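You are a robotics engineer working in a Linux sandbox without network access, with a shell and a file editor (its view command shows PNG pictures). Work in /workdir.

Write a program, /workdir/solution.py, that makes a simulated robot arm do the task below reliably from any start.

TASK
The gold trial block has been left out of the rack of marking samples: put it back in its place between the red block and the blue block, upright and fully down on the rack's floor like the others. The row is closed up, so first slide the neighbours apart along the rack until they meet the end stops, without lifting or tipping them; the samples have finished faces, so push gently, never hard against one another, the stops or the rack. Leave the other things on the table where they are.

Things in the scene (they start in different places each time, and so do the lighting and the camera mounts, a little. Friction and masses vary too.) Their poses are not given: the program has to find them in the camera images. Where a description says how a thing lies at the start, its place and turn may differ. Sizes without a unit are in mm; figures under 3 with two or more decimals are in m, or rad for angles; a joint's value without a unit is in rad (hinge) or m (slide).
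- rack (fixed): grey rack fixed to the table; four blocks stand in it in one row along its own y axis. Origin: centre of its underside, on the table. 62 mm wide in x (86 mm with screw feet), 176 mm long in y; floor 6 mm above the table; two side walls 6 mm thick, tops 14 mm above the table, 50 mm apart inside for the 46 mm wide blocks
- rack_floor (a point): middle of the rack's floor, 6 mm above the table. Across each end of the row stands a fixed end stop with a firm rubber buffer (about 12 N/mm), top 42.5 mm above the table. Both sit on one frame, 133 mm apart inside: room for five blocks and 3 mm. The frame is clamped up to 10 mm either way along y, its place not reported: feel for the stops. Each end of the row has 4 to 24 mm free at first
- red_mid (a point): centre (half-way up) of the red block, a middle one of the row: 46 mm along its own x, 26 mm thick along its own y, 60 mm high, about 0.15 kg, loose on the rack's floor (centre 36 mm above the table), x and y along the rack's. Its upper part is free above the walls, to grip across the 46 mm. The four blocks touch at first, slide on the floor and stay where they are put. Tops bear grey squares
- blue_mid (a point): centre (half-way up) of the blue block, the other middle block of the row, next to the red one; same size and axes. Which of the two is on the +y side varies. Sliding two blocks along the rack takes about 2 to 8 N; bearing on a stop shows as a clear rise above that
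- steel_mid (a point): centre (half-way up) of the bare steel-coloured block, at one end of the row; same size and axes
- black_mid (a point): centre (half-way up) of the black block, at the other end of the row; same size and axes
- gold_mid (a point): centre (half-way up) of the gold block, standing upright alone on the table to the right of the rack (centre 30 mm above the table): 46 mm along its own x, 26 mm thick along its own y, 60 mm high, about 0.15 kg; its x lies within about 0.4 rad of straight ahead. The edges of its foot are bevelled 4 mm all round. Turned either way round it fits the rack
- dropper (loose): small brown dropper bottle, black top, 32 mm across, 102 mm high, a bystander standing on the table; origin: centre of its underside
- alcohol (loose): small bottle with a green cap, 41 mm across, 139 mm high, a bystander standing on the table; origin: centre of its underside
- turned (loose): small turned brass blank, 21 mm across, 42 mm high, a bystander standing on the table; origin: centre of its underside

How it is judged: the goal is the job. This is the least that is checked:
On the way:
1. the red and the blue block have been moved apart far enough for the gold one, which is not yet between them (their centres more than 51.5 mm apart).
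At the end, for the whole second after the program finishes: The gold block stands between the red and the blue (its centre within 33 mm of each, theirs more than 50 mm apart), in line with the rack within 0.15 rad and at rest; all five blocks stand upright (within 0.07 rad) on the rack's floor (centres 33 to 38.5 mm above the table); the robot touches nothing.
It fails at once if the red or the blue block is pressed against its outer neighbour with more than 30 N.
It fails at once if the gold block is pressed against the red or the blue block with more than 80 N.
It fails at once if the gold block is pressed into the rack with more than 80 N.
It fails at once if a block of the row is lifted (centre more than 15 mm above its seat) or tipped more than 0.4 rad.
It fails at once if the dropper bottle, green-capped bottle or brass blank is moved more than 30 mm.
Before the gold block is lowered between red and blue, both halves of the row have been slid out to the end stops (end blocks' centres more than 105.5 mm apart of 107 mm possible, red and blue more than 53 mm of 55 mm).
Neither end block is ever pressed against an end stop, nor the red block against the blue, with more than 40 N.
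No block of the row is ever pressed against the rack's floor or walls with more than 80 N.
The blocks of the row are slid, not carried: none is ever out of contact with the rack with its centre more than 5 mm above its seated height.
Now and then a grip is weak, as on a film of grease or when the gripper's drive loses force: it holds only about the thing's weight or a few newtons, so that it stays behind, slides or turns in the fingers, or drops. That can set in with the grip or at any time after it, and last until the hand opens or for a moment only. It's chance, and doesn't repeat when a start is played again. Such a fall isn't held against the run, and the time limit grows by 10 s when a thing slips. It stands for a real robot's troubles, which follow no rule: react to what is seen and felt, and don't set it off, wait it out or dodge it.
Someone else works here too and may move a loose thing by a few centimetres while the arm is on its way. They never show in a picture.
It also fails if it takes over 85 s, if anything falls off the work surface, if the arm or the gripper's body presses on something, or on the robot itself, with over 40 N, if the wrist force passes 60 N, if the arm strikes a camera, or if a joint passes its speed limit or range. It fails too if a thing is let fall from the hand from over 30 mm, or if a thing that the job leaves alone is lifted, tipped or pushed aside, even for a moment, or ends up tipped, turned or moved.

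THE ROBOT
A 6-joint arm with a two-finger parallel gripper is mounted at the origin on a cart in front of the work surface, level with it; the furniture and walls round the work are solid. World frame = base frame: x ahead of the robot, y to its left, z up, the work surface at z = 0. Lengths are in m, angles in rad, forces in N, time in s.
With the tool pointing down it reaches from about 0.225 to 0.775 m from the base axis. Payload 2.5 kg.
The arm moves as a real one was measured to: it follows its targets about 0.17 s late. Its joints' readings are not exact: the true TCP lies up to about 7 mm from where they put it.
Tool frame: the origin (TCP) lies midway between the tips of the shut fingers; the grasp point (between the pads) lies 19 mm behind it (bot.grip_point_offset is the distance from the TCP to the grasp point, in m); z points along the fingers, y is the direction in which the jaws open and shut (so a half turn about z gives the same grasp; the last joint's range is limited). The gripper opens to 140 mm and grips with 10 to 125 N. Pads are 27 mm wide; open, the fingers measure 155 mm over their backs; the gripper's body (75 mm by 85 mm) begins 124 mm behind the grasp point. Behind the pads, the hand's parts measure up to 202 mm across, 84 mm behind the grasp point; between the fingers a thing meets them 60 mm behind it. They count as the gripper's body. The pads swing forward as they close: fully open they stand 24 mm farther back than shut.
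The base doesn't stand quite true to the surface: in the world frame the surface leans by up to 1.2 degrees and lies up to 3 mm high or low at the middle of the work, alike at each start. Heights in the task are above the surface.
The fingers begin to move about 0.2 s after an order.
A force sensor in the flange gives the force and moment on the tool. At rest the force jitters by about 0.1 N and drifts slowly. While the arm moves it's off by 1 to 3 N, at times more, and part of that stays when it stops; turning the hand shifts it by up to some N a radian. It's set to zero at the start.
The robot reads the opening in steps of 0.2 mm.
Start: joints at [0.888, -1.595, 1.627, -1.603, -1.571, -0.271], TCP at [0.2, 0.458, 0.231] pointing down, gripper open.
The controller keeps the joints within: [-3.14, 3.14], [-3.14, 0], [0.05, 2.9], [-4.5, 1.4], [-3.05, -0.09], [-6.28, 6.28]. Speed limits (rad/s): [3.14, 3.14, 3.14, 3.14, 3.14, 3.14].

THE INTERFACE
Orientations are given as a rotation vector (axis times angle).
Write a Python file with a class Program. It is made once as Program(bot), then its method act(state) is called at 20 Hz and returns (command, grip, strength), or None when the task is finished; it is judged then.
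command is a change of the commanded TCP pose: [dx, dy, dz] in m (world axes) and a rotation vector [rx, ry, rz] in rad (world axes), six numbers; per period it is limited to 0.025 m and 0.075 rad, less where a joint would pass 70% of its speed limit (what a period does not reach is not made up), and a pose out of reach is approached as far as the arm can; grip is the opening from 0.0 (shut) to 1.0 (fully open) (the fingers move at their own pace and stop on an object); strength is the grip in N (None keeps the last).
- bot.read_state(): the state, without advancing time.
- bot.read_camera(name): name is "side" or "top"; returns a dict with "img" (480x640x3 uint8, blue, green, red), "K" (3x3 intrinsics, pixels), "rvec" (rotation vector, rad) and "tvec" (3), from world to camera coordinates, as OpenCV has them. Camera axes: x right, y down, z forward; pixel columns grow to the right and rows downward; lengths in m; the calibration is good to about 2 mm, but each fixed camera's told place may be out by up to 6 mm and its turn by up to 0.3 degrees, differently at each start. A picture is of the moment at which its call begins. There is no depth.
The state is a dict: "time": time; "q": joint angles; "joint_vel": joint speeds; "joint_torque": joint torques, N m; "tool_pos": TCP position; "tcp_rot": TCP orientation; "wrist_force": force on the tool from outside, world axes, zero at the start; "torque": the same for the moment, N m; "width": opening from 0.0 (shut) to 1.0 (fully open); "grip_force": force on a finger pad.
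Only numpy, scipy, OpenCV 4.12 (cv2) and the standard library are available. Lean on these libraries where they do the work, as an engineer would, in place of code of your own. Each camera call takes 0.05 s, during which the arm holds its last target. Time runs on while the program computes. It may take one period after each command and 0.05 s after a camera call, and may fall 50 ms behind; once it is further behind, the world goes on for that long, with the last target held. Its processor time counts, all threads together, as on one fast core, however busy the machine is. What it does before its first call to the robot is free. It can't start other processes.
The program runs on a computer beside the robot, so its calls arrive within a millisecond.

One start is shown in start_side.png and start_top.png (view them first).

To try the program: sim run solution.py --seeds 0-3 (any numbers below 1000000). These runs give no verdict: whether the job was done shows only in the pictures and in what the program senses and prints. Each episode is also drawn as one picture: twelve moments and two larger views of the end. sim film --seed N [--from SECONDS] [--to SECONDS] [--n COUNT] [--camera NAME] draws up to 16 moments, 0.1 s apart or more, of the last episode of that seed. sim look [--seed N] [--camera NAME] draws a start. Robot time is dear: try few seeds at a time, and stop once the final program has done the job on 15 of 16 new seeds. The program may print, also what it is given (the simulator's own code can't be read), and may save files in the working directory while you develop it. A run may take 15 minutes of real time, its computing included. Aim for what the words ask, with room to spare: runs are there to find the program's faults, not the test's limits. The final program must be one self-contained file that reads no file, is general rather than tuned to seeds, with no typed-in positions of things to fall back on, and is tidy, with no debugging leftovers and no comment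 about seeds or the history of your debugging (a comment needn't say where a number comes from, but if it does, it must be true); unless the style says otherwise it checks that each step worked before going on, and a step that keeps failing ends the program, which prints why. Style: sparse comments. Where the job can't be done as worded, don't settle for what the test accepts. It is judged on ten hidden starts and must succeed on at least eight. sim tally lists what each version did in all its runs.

View /workdir/start_side.png

View /workdir/start_top.png

```bash
cd /workdir; ls -la; sim --help; sim run --help; sim look --help; sim film --help; nproc; python3 -c "import cv2,scipy;print(cv2.__version__,scipy.__version__)"
```

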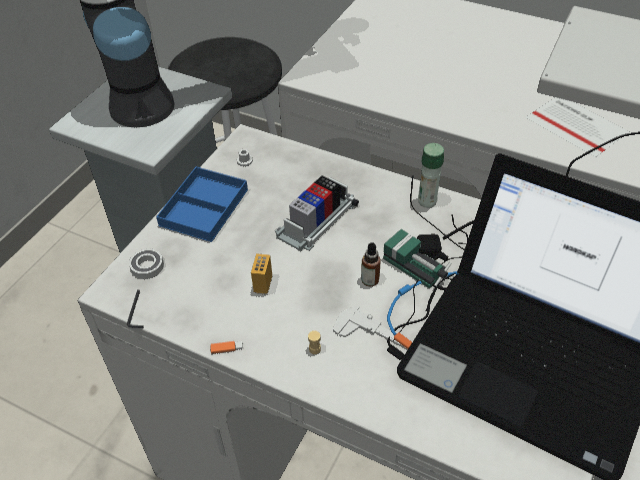

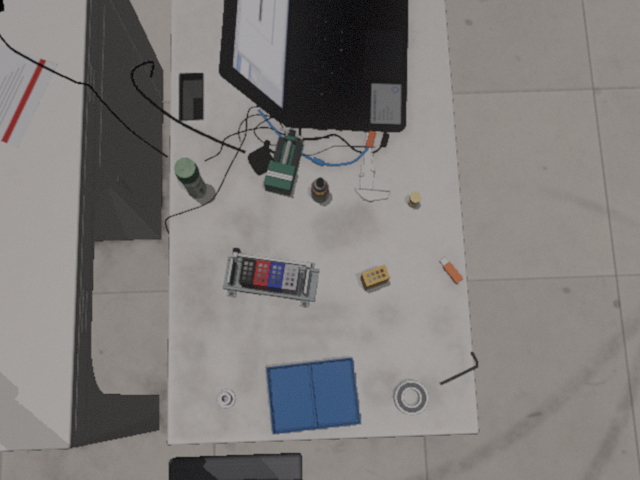

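```text
total 892
drwxr-xr-x  3 agent agent   4096 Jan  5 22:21 .
drwxr-xr-x 23 root  root    4096 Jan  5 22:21 ..
drwxr-xr-x  2 agent agent   4096 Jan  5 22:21 pics
-rw-r--r--  1 agent agent 482375 Jan  1  1970 start_side.png
-rw-r--r--  1 agent agent 416942 Jan  1  1970 start_top.png
usage: sim [-h] {run,look,film,tally} ...

positional arguments:
  {run,look,film,tally}

options:
  -h, --help            show this help message and exit
usage: sim run [-h] [--seeds SEEDS] [--film] program

positional arguments:
  program

options:
  -h, --help     show this help message and exit
  --seeds SEEDS
  --film
usage: sim look [-h] [--seed SEED] [--camera CAMERA]

options:
  -h, --help       show this help message and exit
  --seed SEED
  --camera CAMERA
usage: sim film [-h] [--seed SEED] [--from START] [--to STOP] [--n N]
                [--camera CAMERA]

options:
  -h, --help       show this help message and exit
  --seed SEED
  --from START
  --to STOP
  --n N
  --camera CAMERA
4
4.12.0 1.16.1
```

```bash
cd /workdir; mkdir -p data; cat > cap.py <<'E'
import numpy as np, pickle, time
class Program:
    def __init__(s,bot):
        s.bot=bot
        d={n:[bot.read_camera(n) for _ in range(3)] for n in("top","side")}
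        d['s']=bot.read_state()
        print(d['s'],bot.grip_point_offset,[a for a in dir(bot) if a[0]!='_'])
        for n in("top","side"): print({k:v for k,v in d[n][0].items() if k!='img'})
        key=int(abs(d['top'][0]['tvec'][0])*1e6)
        print("KEY",key)
        pickle.dump(d,open(f'/workdir/data/c{key}.pkl','wb'))
    def act(s,st): return None
E
time sim run cap.py --seeds 0-7; ls data pics
```

```text
seed 0: ran (1.6 s)
  peaks (forces smoothed over 0.04 s; joint_speed as a share of its limit): {'wrist_N': 0.02, 'joint_speed': 0.0}
  printed:
    {'time': 0.3, 'q': array([ 0.887712, -1.594488,  1.627212, -1.6035  , -1.570812, -0.271296]), 'joint_vel': array([-0.00010398,  0.00198753, -0.00049639, -0.00110493, -0.0006695 ,
            0.00010894]), 'joint_torque': array([ 4.73061277e-01, -2.33657946e+01, -2.36132602e+01, -2.55199260e+00,
            5.48921064e-02, -3.99687026e-03]), 'tool_pos': array([0.20012277, 0.45820835, 0.23118718]), 'tcp_rot': array([ 2.62866088e+00,  1.72035281e+00, -2.29562153e-05]), 'wrist_force': array([-0.12840479,  0.0150996 , -0.1052439 ]), 'torque': array([ 0.00593598,  0.00788117, -0.0087363 ]), 'grip_force': 0.0, 'width': 1.0003499999999999} 0.0188 ['MotionError', 'grip_point_offset', 'read_camera', 'read_state']
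    {'K': array([[713.27749448,   0.        , 320.99911082],
           [  0.        , 713.27749448, 245.0869751 ],
           [  0.        ,   0.        ,   1.        ]]), 'rvec': array([ 2.0909978 , -2.10014336,  0.24660595]), 'tvec': array([-0.22661563,  0.59483316,  1.22623224])}
    {'K': array([[708.13987816,   0.        , 323.49441053],
           [  0.        , 708.13987816, 244.79835471],
           [  0.        ,   0.        ,   1.        ]]), 'rvec': array([ 2.33018692,  0.59155248, -0.2306289 ]), 'tvec': array([-0.38454224, -0.32791873,  1.68401568])}
    KEY 226615
seed 1: ran (1.6 s)
  peaks (forces smoothed over 0.04 s; joint_speed as a share of its limit): {'wrist_N': 0.02, 'joint_speed': 0.0}
  printed:
    {'time': 0.3, 'q': array([ 0.8877  , -1.594488,  1.627212, -1.603512, -1.570812, -0.271284]), 'joint_vel': array([-1.99876999e-03,  1.01527067e-03,  1.66090350e-03, -5.81413356e-04,
            5.08263200e-04,  2.72809123e-05]), 'joint_torque': array([  0.49256823, -23.35248539, -23.63539561,  -2.61065347,
             0.02737061,  -0.0238526 ]), 'tool_pos': array([0.20013087, 0.45820915, 0.23118838]), 'tcp_rot': array([ 2.62868457e+00,  1.72032326e+00, -4.99500125e-06]), 'wrist_force': array([-0.20104921, -0.18779114, -0.00030866]), 'torque': array([-0.00318391,  0.00365707, -0.00711708]), 'grip_force': 0.0, 'width': 1.0003499999999999} 0.0188 ['MotionError', 'grip_point_offset', 'read_camera', 'read_state']
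    {'K': array([[713.27749448,   0.        , 320.99911082],
           [  0.        , 713.27749448, 245.0869751 ],
           [  0.        ,   0.        ,   1.        ]]), 'rvec': array([ 2.09041622, -2.13057818,  0.22570829]), 'tvec': array([-0.23523421,  0.56704493,  1.23486587])}
    {'K': array([[708.13987816,   0.        , 323.49441053],
           [  0.        , 708.13987816, 244.79835471],
           [  0.        ,   0.        ,   1.        ]]), 'rvec': array([ 2.3440237 ,  0.63387109, -0.23020763]), 'tvec': array([-0.36854451, -0.36464922,  1.70144972])}
    KEY 235234
seed 2: ran (1.6 s)
  peaks (forces smoothed over 0.04 s; joint_speed as a share of its limit): {'wrist_N': 0.02, 'joint_speed': 0.0}
  printed:
    {'time': 0.3, 'q': array([ 0.887676, -1.5945  ,  1.627212, -1.6035  , -1.5708  , -0.271296]), 'joint_vel': array([ 0.00105096,  0.00027929,  0.00068154, -0.00132262, -0.00124812,
           -0.00018133]), 'joint_torque': array([ 4.60091687e-01, -2.33516939e+01, -2.36483848e+01, -2.58149513e+00,
            2.14142033e-02, -8.15274056e-03]), 'tool_pos': array([0.20013555, 0.45820311, 0.23119296]), 'tcp_rot': array([ 2.62870446e+00,  1.72031374e+00, -1.07132211e-05]), 'wrist_force': array([ 0.14713953, -0.19601056,  0.02743909]), 'torque': array([-0.00783387, -0.00514426, -0.01186857]), 'grip_force': 0.0, 'width': 1.0003499999999999} 0.0188 ['MotionError', 'grip_point_offset', 'read_camera', 'read_state']
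    {'K': array([[713.27749448,   0.        , 320.99911082],
           [  0.        , 713.27749448, 245.0869751 ],
           [  0.        ,   0.        ,   1.        ]]), 'rvec': array([ 2.06825758, -2.12226806,  0.2333559 ]), 'tvec': array([-0.22631739,  0.58502179,  1.25724387])}
    {'K': array([[708.13987816,   0.        , 323.49441053],
           [  0.        , 708.13987816, 244.79835471],
           [  0.        ,   0.        ,   1.        ]]), 'rvec': array([ 2.32382671,  0.58469542, -0.22177938]), 'tvec': array([-0.41999441, -0.31140205,  1.70332745])}
    KEY 226317
seed 3: ran (1.6 s)
  peaks (forces smoothed over 0.04 s; joint_speed as a share of its limit): {'wrist_N': 0.02, 'joint_speed': 0.0}
  printed:
    {'time': 0.3, 'q': array([ 0.8877  , -1.5945  ,  1.6272  , -1.6035  , -1.5708  , -0.271308]), 'joint_vel': array([-1.27475020e-03,  1.16581724e-03, -4.95323414e-05, -4.41205211e-04,
            1.40504290e-03, -1.41750902e-03]), 'joint_torque': array([ 4.88721386e-01, -2.33727327e+01, -2.35985330e+01, -2.59509871e+00,
            3.64633236e-02,  2.01098879e-02]), 'tool_pos': array([0.20012725, 0.45821124, 0.23119886]), 'tcp_rot': array([2.62867654e+00, 1.72036305e+00, 7.24821865e-06]), 'wrist_force': array([-0.01097747,  0.05373665, -0.09183819]), 'torque': array([ 0.00367749,  0.00044154, -0.00407529]), 'grip_force': 0.0, 'width': 1.0003499999999999} 0.0188 ['MotionError', 'grip_point_offset', 'read_camera', 'read_state']
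    {'K': array([[713.27749448,   0.        , 320.99911082],
           [  0.        , 713.27749448, 245.0869751 ],
           [  0.        ,   0.        ,   1.        ]]), 'rvec': array([ 2.12368579, -2.08474443,  0.22659066]), 'tvec': array([-0.25223642,  0.57292399,  1.25624168])}
    {'K': array([[708.13987816,   0.        , 323.49441053],
           [  0.        , 708.13987816, 244.79835471],
           [  0.        ,   0.        ,   1.        ]]), 'rvec': array([ 2.33147857,  0.61224353, -0.19197337]), 'tvec': array([-0.4098006 , -0.34705724,  1.68446151])}
    KEY 252236
seed 4: ran (1.6 s)
  peaks (forces smoothed over 0.04 s; joint_speed as a share of its limit): {'wrist_N': 0.02, 'joint_speed': 0.0}
  printed:
    {'time': 0.3, 'q': array([ 0.8877  , -1.5945  ,  1.627212, -1.6035  , -1.570812, -0.271296]), 'joint_vel': array([ 8.31462820e-07, -1.41462669e-03,  2.82332600e-04, -6.26113711e-04,
           -5.18681444e-04,  1.33019228e-03]), 'joint_torque': array([  0.48303608, -23.39864839, -23.63032203,  -2.60202105,
             0.05564304,  -0.02553123]), 'tool_pos': array([0.20012775, 0.45820531, 0.23119296]), 'tcp_rot': array([ 2.62867425e+00,  1.72033903e+00, -4.99516581e-06]), 'wrist_force': array([ 0.17247715, -0.287977  , -0.01917857]), 'torque': array([ 0.00252204,  0.00047182, -0.00142701]), 'grip_force': 0.0, 'width': 1.0003499999999999} 0.0188 ['MotionError', 'grip_point_offset', 'read_camera', 'read_state']
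    {'K': array([[713.27749448,   0.        , 320.99911082],
           [  0.        , 713.27749448, 245.0869751 ],
           [  0.        ,   0.        ,   1.        ]]), 'rvec': array([ 2.01765412, -2.16835381,  0.24760555]), 'tvec': array([-0.20764039,  0.61230636,  1.21531213])}
    {'K': array([[708.13987816,   0.        , 323.49441053],
           [  0.        , 708.13987816, 244.79835471],
           [  0.        ,   0.        ,   1.        ]]), 'rvec': array([ 2.3303363 ,  0.64434759, -0.20380512]), 'tvec': array([-0.38234121, -0.35423185,  1.69352556])}
    KEY 207640
seed 5: ran (1.6 s)
  peaks (forces smoothed over 0.04 s; joint_speed as a share of its limit): {'wrist_N': 0.02, 'joint_speed': 0.0}
  printed:
    {'time': 0.3, 'q': array([ 0.8877  , -1.5945  ,  1.6272  , -1.603488, -1.5708  , -0.271296]), 'joint_vel': array([-7.31505050e-06, -6.96185208e-04,  1.10352788e-03, -7.04014926e-05,
            8.89915526e-04, -6.04126622e-04]), 'joint_torque': array([  0.42511078, -23.37069325, -23.63463341,  -2.59629224,
             0.03997057,   0.02720935]), 'tool_pos': array([0.20012465, 0.45820804, 0.23119766]), 'tcp_rot': array([ 2.62868382e+00,  1.72034529e+00, -1.07131076e-05]), 'wrist_force': array([ 0.12870337, -0.02170852, -0.04014922]), 'torque': array([-0.00841178,  0.00836457,  0.00509356]), 'grip_force': 0.0, 'width': 1.0003499999999999} 0.0188 ['MotionError', 'grip_point_offset', 'read_camera', 'read_state']
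    {'K': array([[713.27749448,   0.        , 320.99911082],
           [  0.        , 713.27749448, 245.0869751 ],
           [  0.        ,   0.        ,   1.        ]]), 'rvec': array([ 2.05231505, -2.12910321,  0.25185032]), 'tvec': array([-0.223156  ,  0.59276525,  1.24831746])}
    {'K': array([[708.13987816,   0.        , 323.49441053],
           [  0.        , 708.13987816, 244.79835471],
           [  0.        ,   0.        ,   1.        ]]), 'rvec': array([ 2.31283579,  0.60156445, -0.23669631]), 'tvec': array([-0.39409707, -0.31332451,  1.71041788])}
    KEY 223155
seed 6: ran (1.6 s)
  peaks (forces smoothed over 0.04 s; joint_speed as a share of its limit): {'wrist_N': 0.02, 'joint_speed': 0.0}
  printed:
    {'time': 0.3, 'q': array([ 0.887712, -1.5945  ,  1.627212, -1.6035  , -1.5708  , -0.271296]), 'joint_vel': array([ 3.42768079e-04,  2.34804452e-04, -9.70126151e-06, -1.22902610e-04,
            8.38911289e-04,  1.15650024e-03]), 'joint_torque': array([ 4.80442540e-01, -2.33605485e+01, -2.36220531e+01, -2.59842659e+00,
            6.78688910e-03,  2.60898512e-02]), 'tool_pos': array([0.20011905, 0.45821032, 0.23119296]), 'tcp_rot': array([ 2.62867350e+00,  1.72036106e+00, -1.07130508e-05]), 'wrist_force': array([-0.3780192 , -0.55526126, -0.05483971]), 'torque': array([ 0.00147395, -0.00520802,  0.00890863]), 'grip_force': 0.0, 'width': 1.0003499999999999} 0.0188 ['MotionError', 'grip_point_offset', 'read_camera', 'read_state']
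    {'K': array([[713.27749448,   0.        , 320.99911082],
           [  0.        , 713.27749448, 245.0869751 ],
           [  0.        ,   0.        ,   1.        ]]), 'rvec': array([ 2.16024243, -2.03948306,  0.23733185]), 'tvec': array([-0.28346488,  0.55639353,  1.25929645])}
    {'K': array([[708.13987816,   0.        , 323.49441053],
           [  0.        , 708.13987816, 244.79835471],
           [  0.        ,   0.        ,   1.        ]]), 'rvec': array([ 2.330285  ,  0.5942538 , -0.20345266]), 'tvec': array([-0.4127872 , -0.32586661,  1.69699925])}
    KEY 283464
seed 7: ran (1.6 s)
  peaks (forces smoothed over 0.04 s; joint_speed as a share of its limit): {'wrist_N': 0.02, 'joint_speed': 0.0}
  printed:
    {'time': 0.3, 'q': array([ 0.8877  , -1.594488,  1.6272  , -1.603488, -1.570788, -0.271284]), 'joint_vel': array([-0.0026953 ,  0.00076185,  0.00029654,  0.00020493, -0.0006173 ,
            0.00082085]), 'joint_torque': array([ 4.66190082e-01, -2.33681958e+01, -2.36548857e+01, -2.56984151e+00,
            3.38848522e-02, -1.14351391e-02]), 'tool_pos': array([0.20012196, 0.45821128, 0.23119188]), 'tcp_rot': array([-2.62869770e+00, -1.72033185e+00,  3.43924347e-05]), 'wrist_force': array([-0.08431344, -0.2207319 ,  0.04482255]), 'torque': array([0.00413318, 0.00553408, 0.00442645]), 'grip_force': 0.0, 'width': 1.0003499999999999} 0.0188 ['MotionError', 'grip_point_offset', 'read_camera', 'read_state']
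    {'K': array([[713.27749448,   0.        , 320.99911082],
           [  0.        , 713.27749448, 245.0869751 ],
           [  0.        ,   0.        ,   1.        ]]), 'rvec': array([ 2.10077489, -2.12937928,  0.25754974]), 'tvec': array([-0.2554539 ,  0.57628067,  1.22165074])}
    {'K': array([[708.13987816,   0.        , 323.49441053],
           [  0.        , 708.13987816, 244.79835471],
           [  0.        ,   0.        ,   1.        ]]), 'rvec': array([ 2.30423369,  0.62103224, -0.20768428]), 'tvec': array([-0.38228409, -0.33225362,  1.6931496 ])}
    KEY 255453
8 run
data:
c207640.pkl
c223155.pkl
c226317.pkl
c226615.pkl
c235234.pkl
c252236.pkl
c255453.pkl
c283464.pkl

pics:

real	0m19.352s
user	0m0.034s
sys	0m0.010s
```

```bash
cd /workdir; i=0; for k in 226615 235234 226317 252236 207640 223155 283464 255453; do mv data/c$k.pkl data/s$i.pkl; i=$((i+1)); done
cat > v.py <<'E'
import pickle,cv2,numpy as np
D=[pickle.load(open(f'data/s{i}.pkl','rb')) for i in range(8)]
def grid(L,c): return np.vstack([np.hstack(L[i:i+c]) for i in range(0,len(L),c)])
cv2.imwrite('a.png',grid([cv2.resize(d['top'][0]['img'][140:450,160:480],None,fx=1.5,fy=1.5,interpolation=cv2.INTER_CUBIC) for d in D],4))
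cv2.imwrite('b.png',grid([cv2.resize(d['side'][0]['img'][110:380,140:460],None,fx=1.5,fy=1.5,interpolation=cv2.INTER_CUBIC) for d in D],4))
d=D[0]
cv2.imwrite('c.png',np.vstack([cv2.resize(d['top'][0]['img'][235:315,210:400],None,fx=8,fy=8,interpolation=cv2.INTER_NEAREST),cv2.resize(d['side'][0]['img'][165:300,210:400],None,fx=8,fy=8,interpolation=cv2.INTER_NEAREST)]))
for n in('top','side'):
    c=d[n][0];R=cv2.Rodrigues(c['rvec'])[0];print(-R.T@c['tvec'],R[2], np.std(d[n][0]['img'].astype(float)-d[n][1]['img']))
E
python3 v.py
```

View /workdir/a.png

View /workdir/b.png

View /workdir/c.png

```text
[ 0.29083496 -0.23063724  1.33080732] [ 0.23371376  0.00110129 -0.97230482] 2.6093787154395085
[ 0.99783651 -1.03793761  1.00911845] [-0.32369908  0.59998501 -0.73159886] 2.8071486166454096
```

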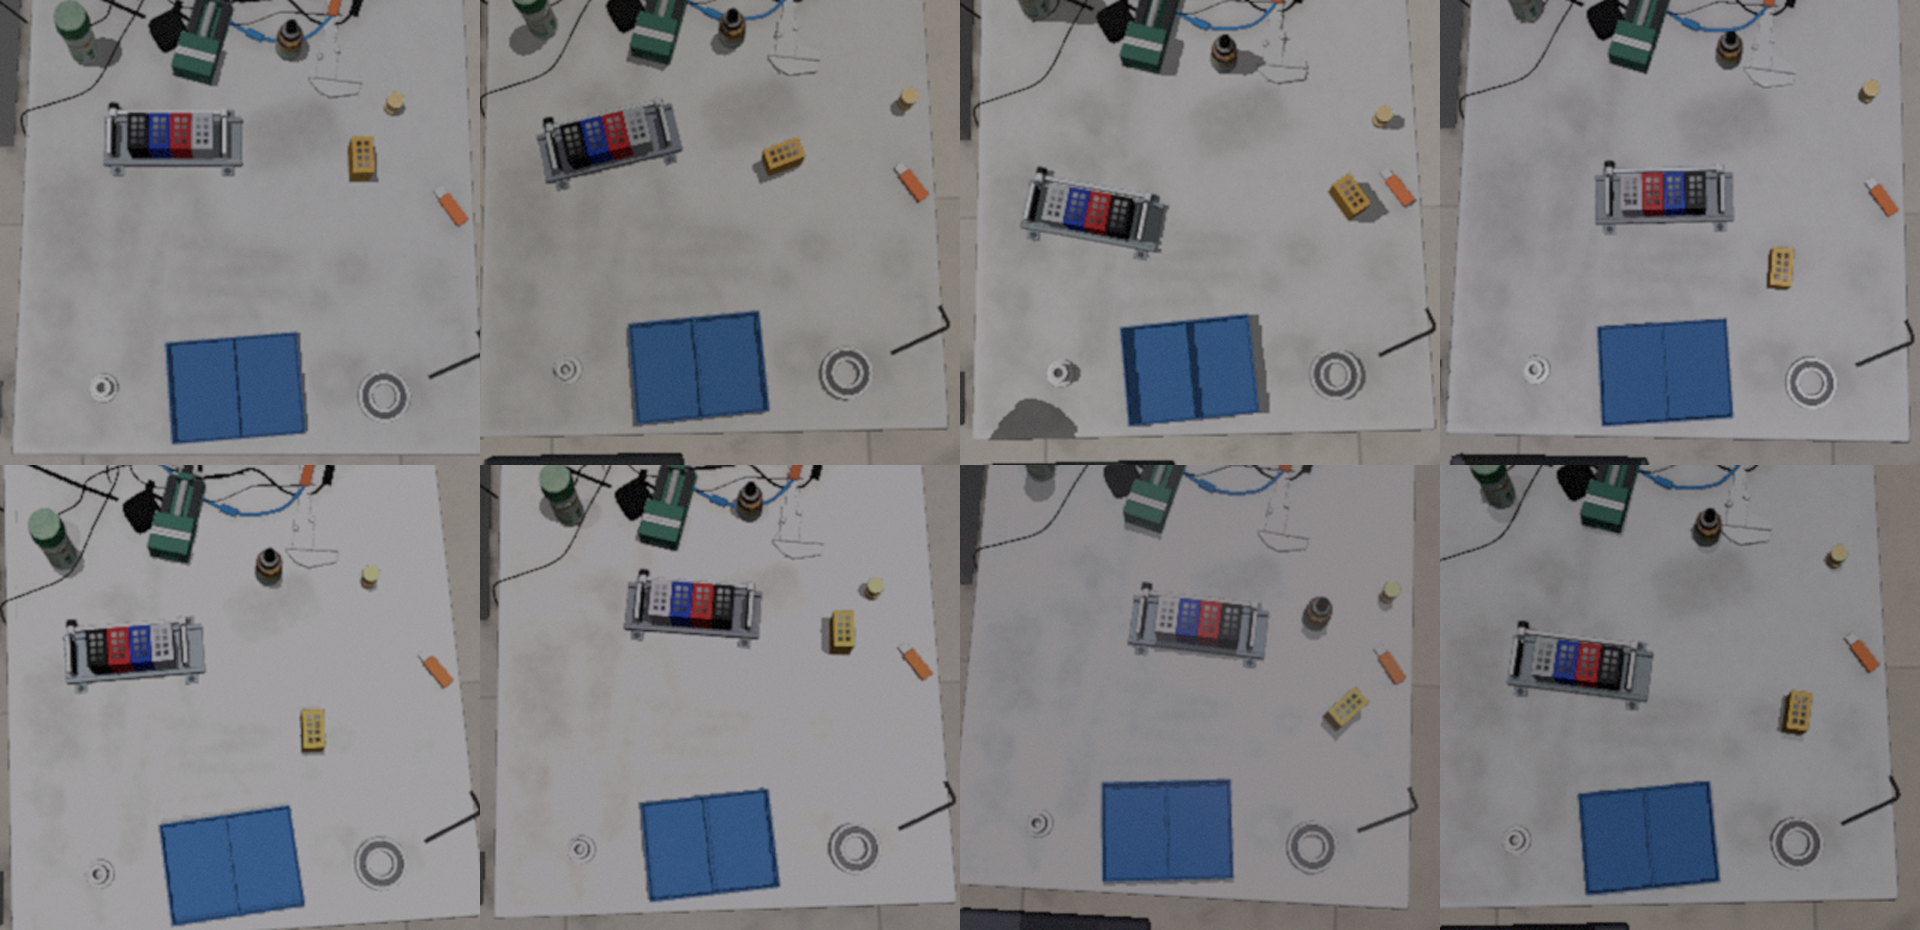

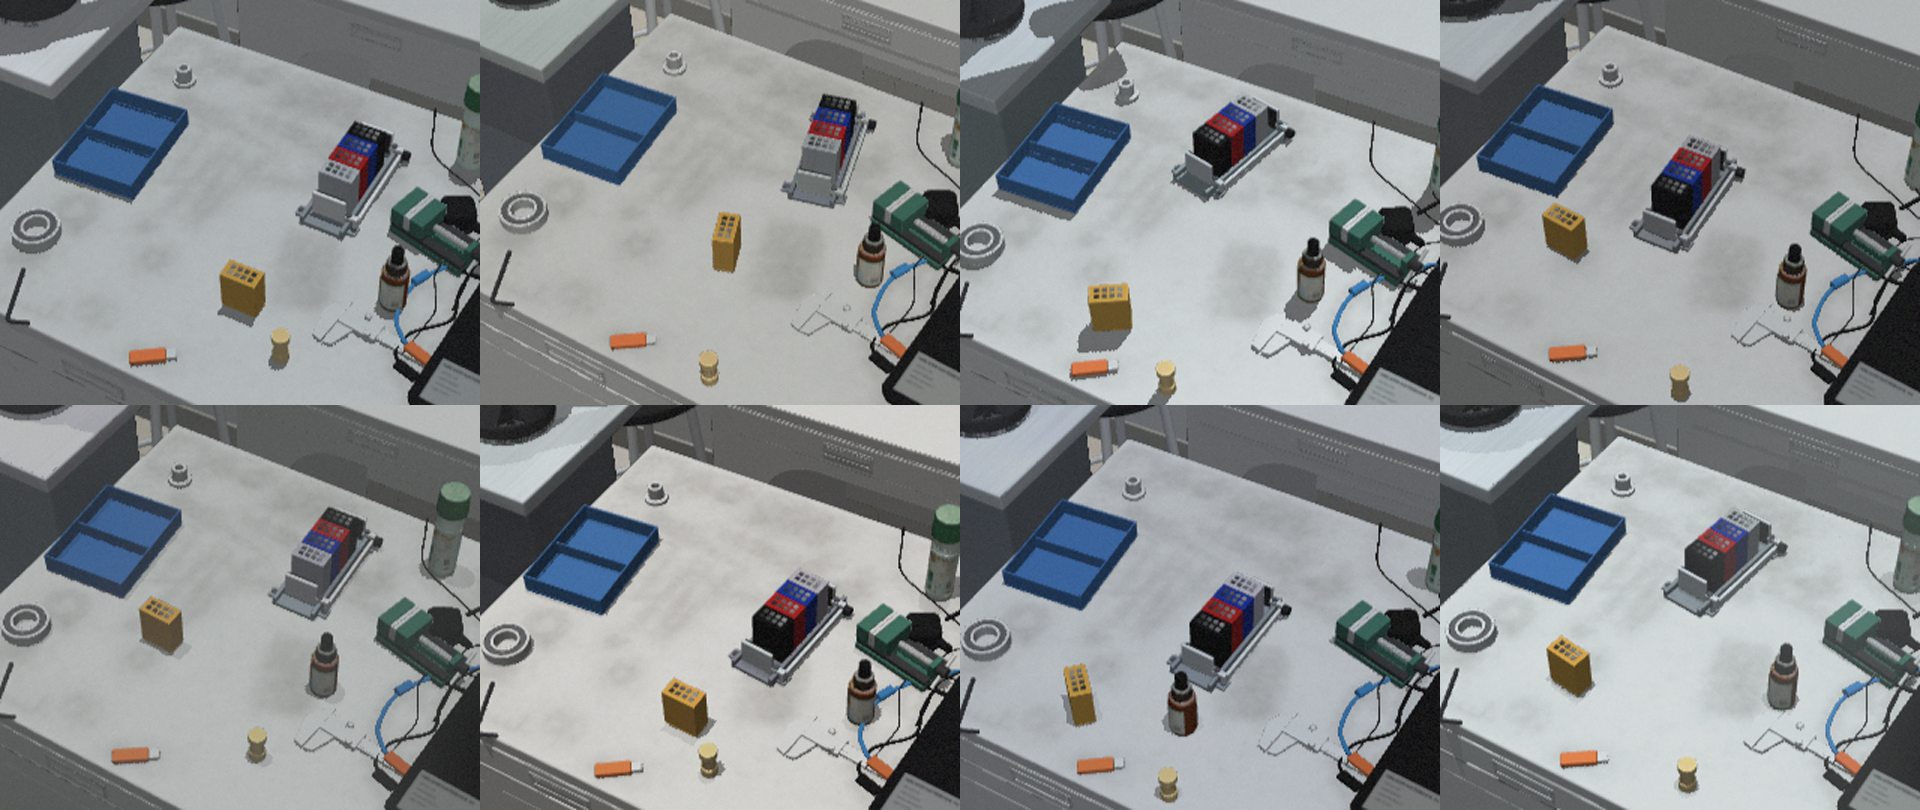

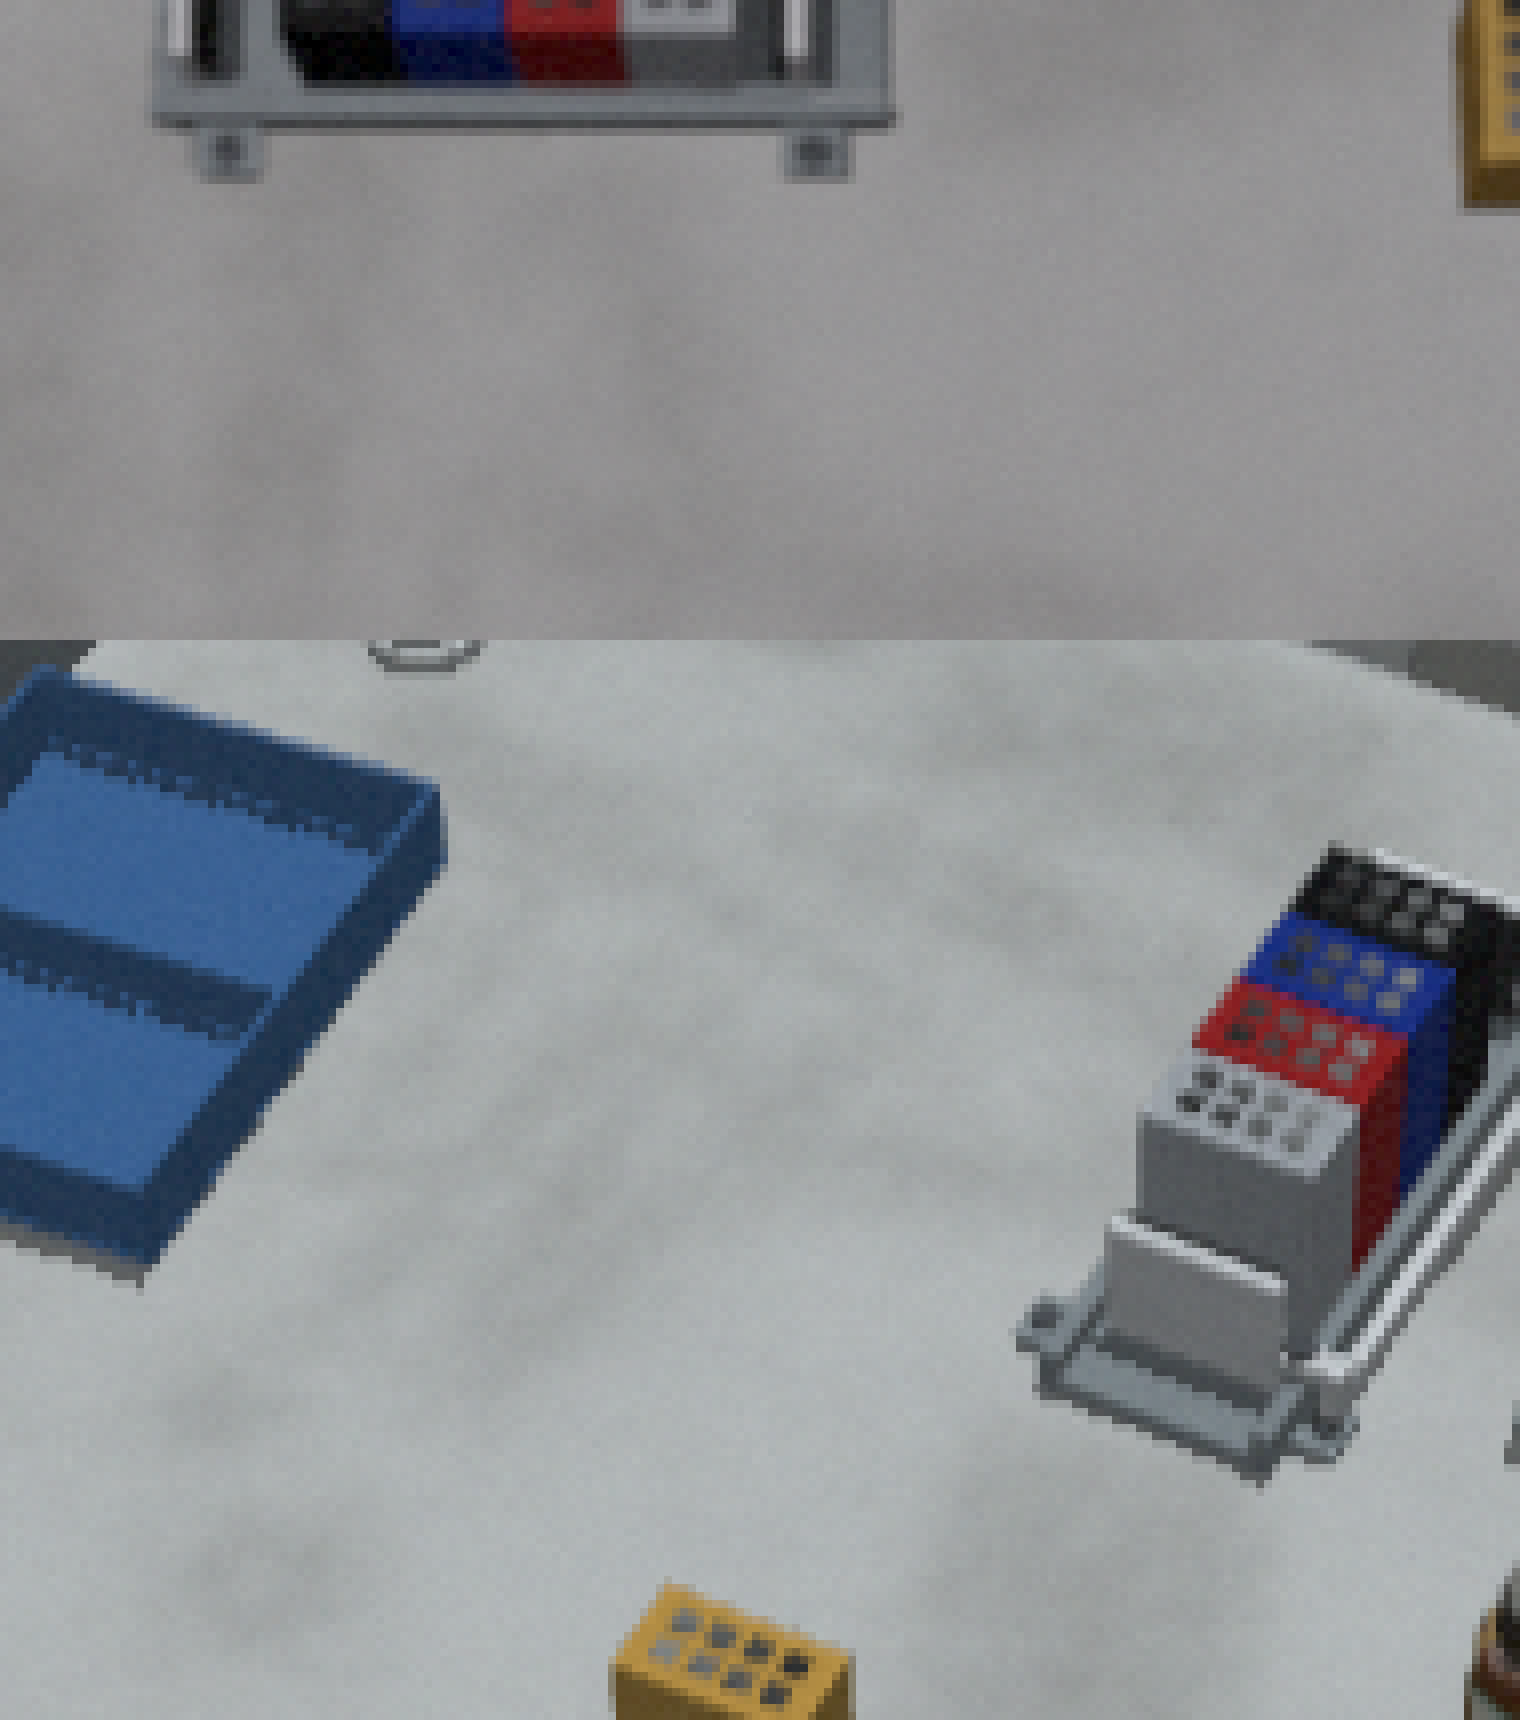

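```bash
cd /workdir; cat > p1.py <<'E'
import numpy as np, pickle
from scipy.spatial.transform import Rotation as Ro
def hand(yaw,tilt=0):
    c,s=np.cos(yaw),np.sin(yaw)
    return Ro.from_matrix(np.array([[-s,c,0],[c,s,0],[0,0,-1.]]).T)*Ro.from_rotvec([0,tilt,0])
class Program:
    def __init__(s,bot):
        s.bot=bot; s.st=bot.read_state(); s.p=s.st['tool_pos'].copy(); s.R=Ro.from_rotvec(s.st['tcp_rot']); s.g=1.; s.gen=s.run(); s.log=[]
    def act(s,st):
        s.st=st; s.log.append((dict(st),s.p.copy(),s.g))
        try: c=next(s.gen)
        except StopIteration: return None
        return c,s.g,30
    def move(s,p,R,T):
        p0,R0=s.p.copy(),s.R; rv=(R*R0.inv()).as_rotvec(); n=int(T*20)
        for i in range(1,n+1):
            u=i/n;u=u*u*(3-2*u); pn=p0+u*(np.array(p)-p0); Rn=Ro.from_rotvec(rv*u)*R0
            c=np.r_[pn-s.p,(Rn*s.R.inv()).as_rotvec()]; s.p,s.R=pn,Rn; yield c
        for i in range(20): yield np.zeros(6)
    def run(s):
        out=[]
        def snap():
            out.append(dict(top=s.bot.read_camera('top'),side=s.bot.read_camera('side'),s=s.st)); print(s.st['time'],(s.st['tool_pos']-s.p).round(5),s.st['q'].round(2),s.st['wrist_force'].round(2),s.st['width'])
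        snap()
        for p,R,g,T in [([.45,-.15,.23],hand(0),.55,2.5),([.47,-.18,.06],hand(0),.55,1.5),([.47,-.18,.06],hand(0),0,.5),([.47,-.18,.06],hand(-1.57),0,2),([.47,-.18,.06],hand(-1.57),1,1),([.47,-.18,.07],hand(0,.5),0,2),([.47,-.18,.07],hand(0,-.5),0,2),([.56,-.15,.12],hand(0),.33,2)]:
            s.g=g; yield from s.move(p,R,T); snap()
        pickle.dump((out,s.log),open('/workdir/data/p1.pkl','wb'))
E
sim run p1.py --seeds 0; cat > v.py <<'E'
import pickle,cv2,numpy as np
D=pickle.load(open('data/p1.pkl','rb'))[0][1:]
def grid(L,c): return np.vstack([np.hstack(L[i:i+c]) for i in range(0,len(L),c)])
cv2.imwrite('a.png',grid([cv2.resize(d['top']['img'][180:420,160:400],None,fx=2,fy=2,interpolation=cv2.INTER_CUBIC) for d in D],4))
cv2.imwrite('b.png',grid([cv2.resize(d['side']['img'][60:260,230:390],None,fx=3,fy=3,interpolation=cv2.INTER_CUBIC) for d in D],4))
E
python3 v.py
```

View /workdir/a.png

View /workdir/b.png

```text
seed 0: ran (23.7 s)
  peaks (forces smoothed over 0.04 s; joint_speed as a share of its limit): {'wrist_N': 0.8, 'joint_speed': 0.45}
  printed:
    0.0 [0. 0. 0.] [ 0.89 -1.59  1.63 -1.6  -1.57 -0.27] [0. 0. 0.] 1.0003499999999999
    3.6 [-1.e-05  0.e+00  1.e-05] [-0.61 -1.66  1.69 -1.6  -1.57 -2.18] [-2.66  0.32 -0.06] 0.5496428571428571
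    6.2 [-0.e+00  0.e+00  1.e-05] [-0.64 -1.48  1.96 -2.05 -1.57 -2.21] [-2.51  0.12  0.31] 0.5496428571428571
    7.8 [-1.e-05  1.e-05 -0.e+00] [-0.64 -1.48  1.96 -2.05 -1.57 -2.21] [-2.33  0.22  0.2 ] 0.0
    10.9 [-1.e-05 -0.e+00  1.e-05] [-0.64 -1.48  1.96 -2.05 -1.57 -0.64] [ 4.76 -4.18  0.49] 0.0
    13.0 [-0.e+00  1.e-05 -0.e+00] [-0.64 -1.48  1.96 -2.05 -1.57 -0.64] [ 4.81 -4.37  0.06] 1.0003499999999999
    16.1 [-0.e+00  1.e-05  1.e-05] [-0.86 -1.29  1.71 -1.6  -1.25 -2.5 ] [-2.2  -0.37  2.98] 0.0
    19.2 [ 0.e+00 -0.e+00  1.e-05] [-0.32 -1.49  2.12 -2.37 -2.04 -1.93] [-2.29 -1.61 -2.58] 0.0
    22.3 [-0.  0.  0.] [-0.49 -1.36  1.66 -1.87 -1.57 -2.07] [-2.76  0.4  -0.29] 0.3297857142857143
seed 0 drawn, picture: /workdir/pics/film_9_0.png
1 run
```

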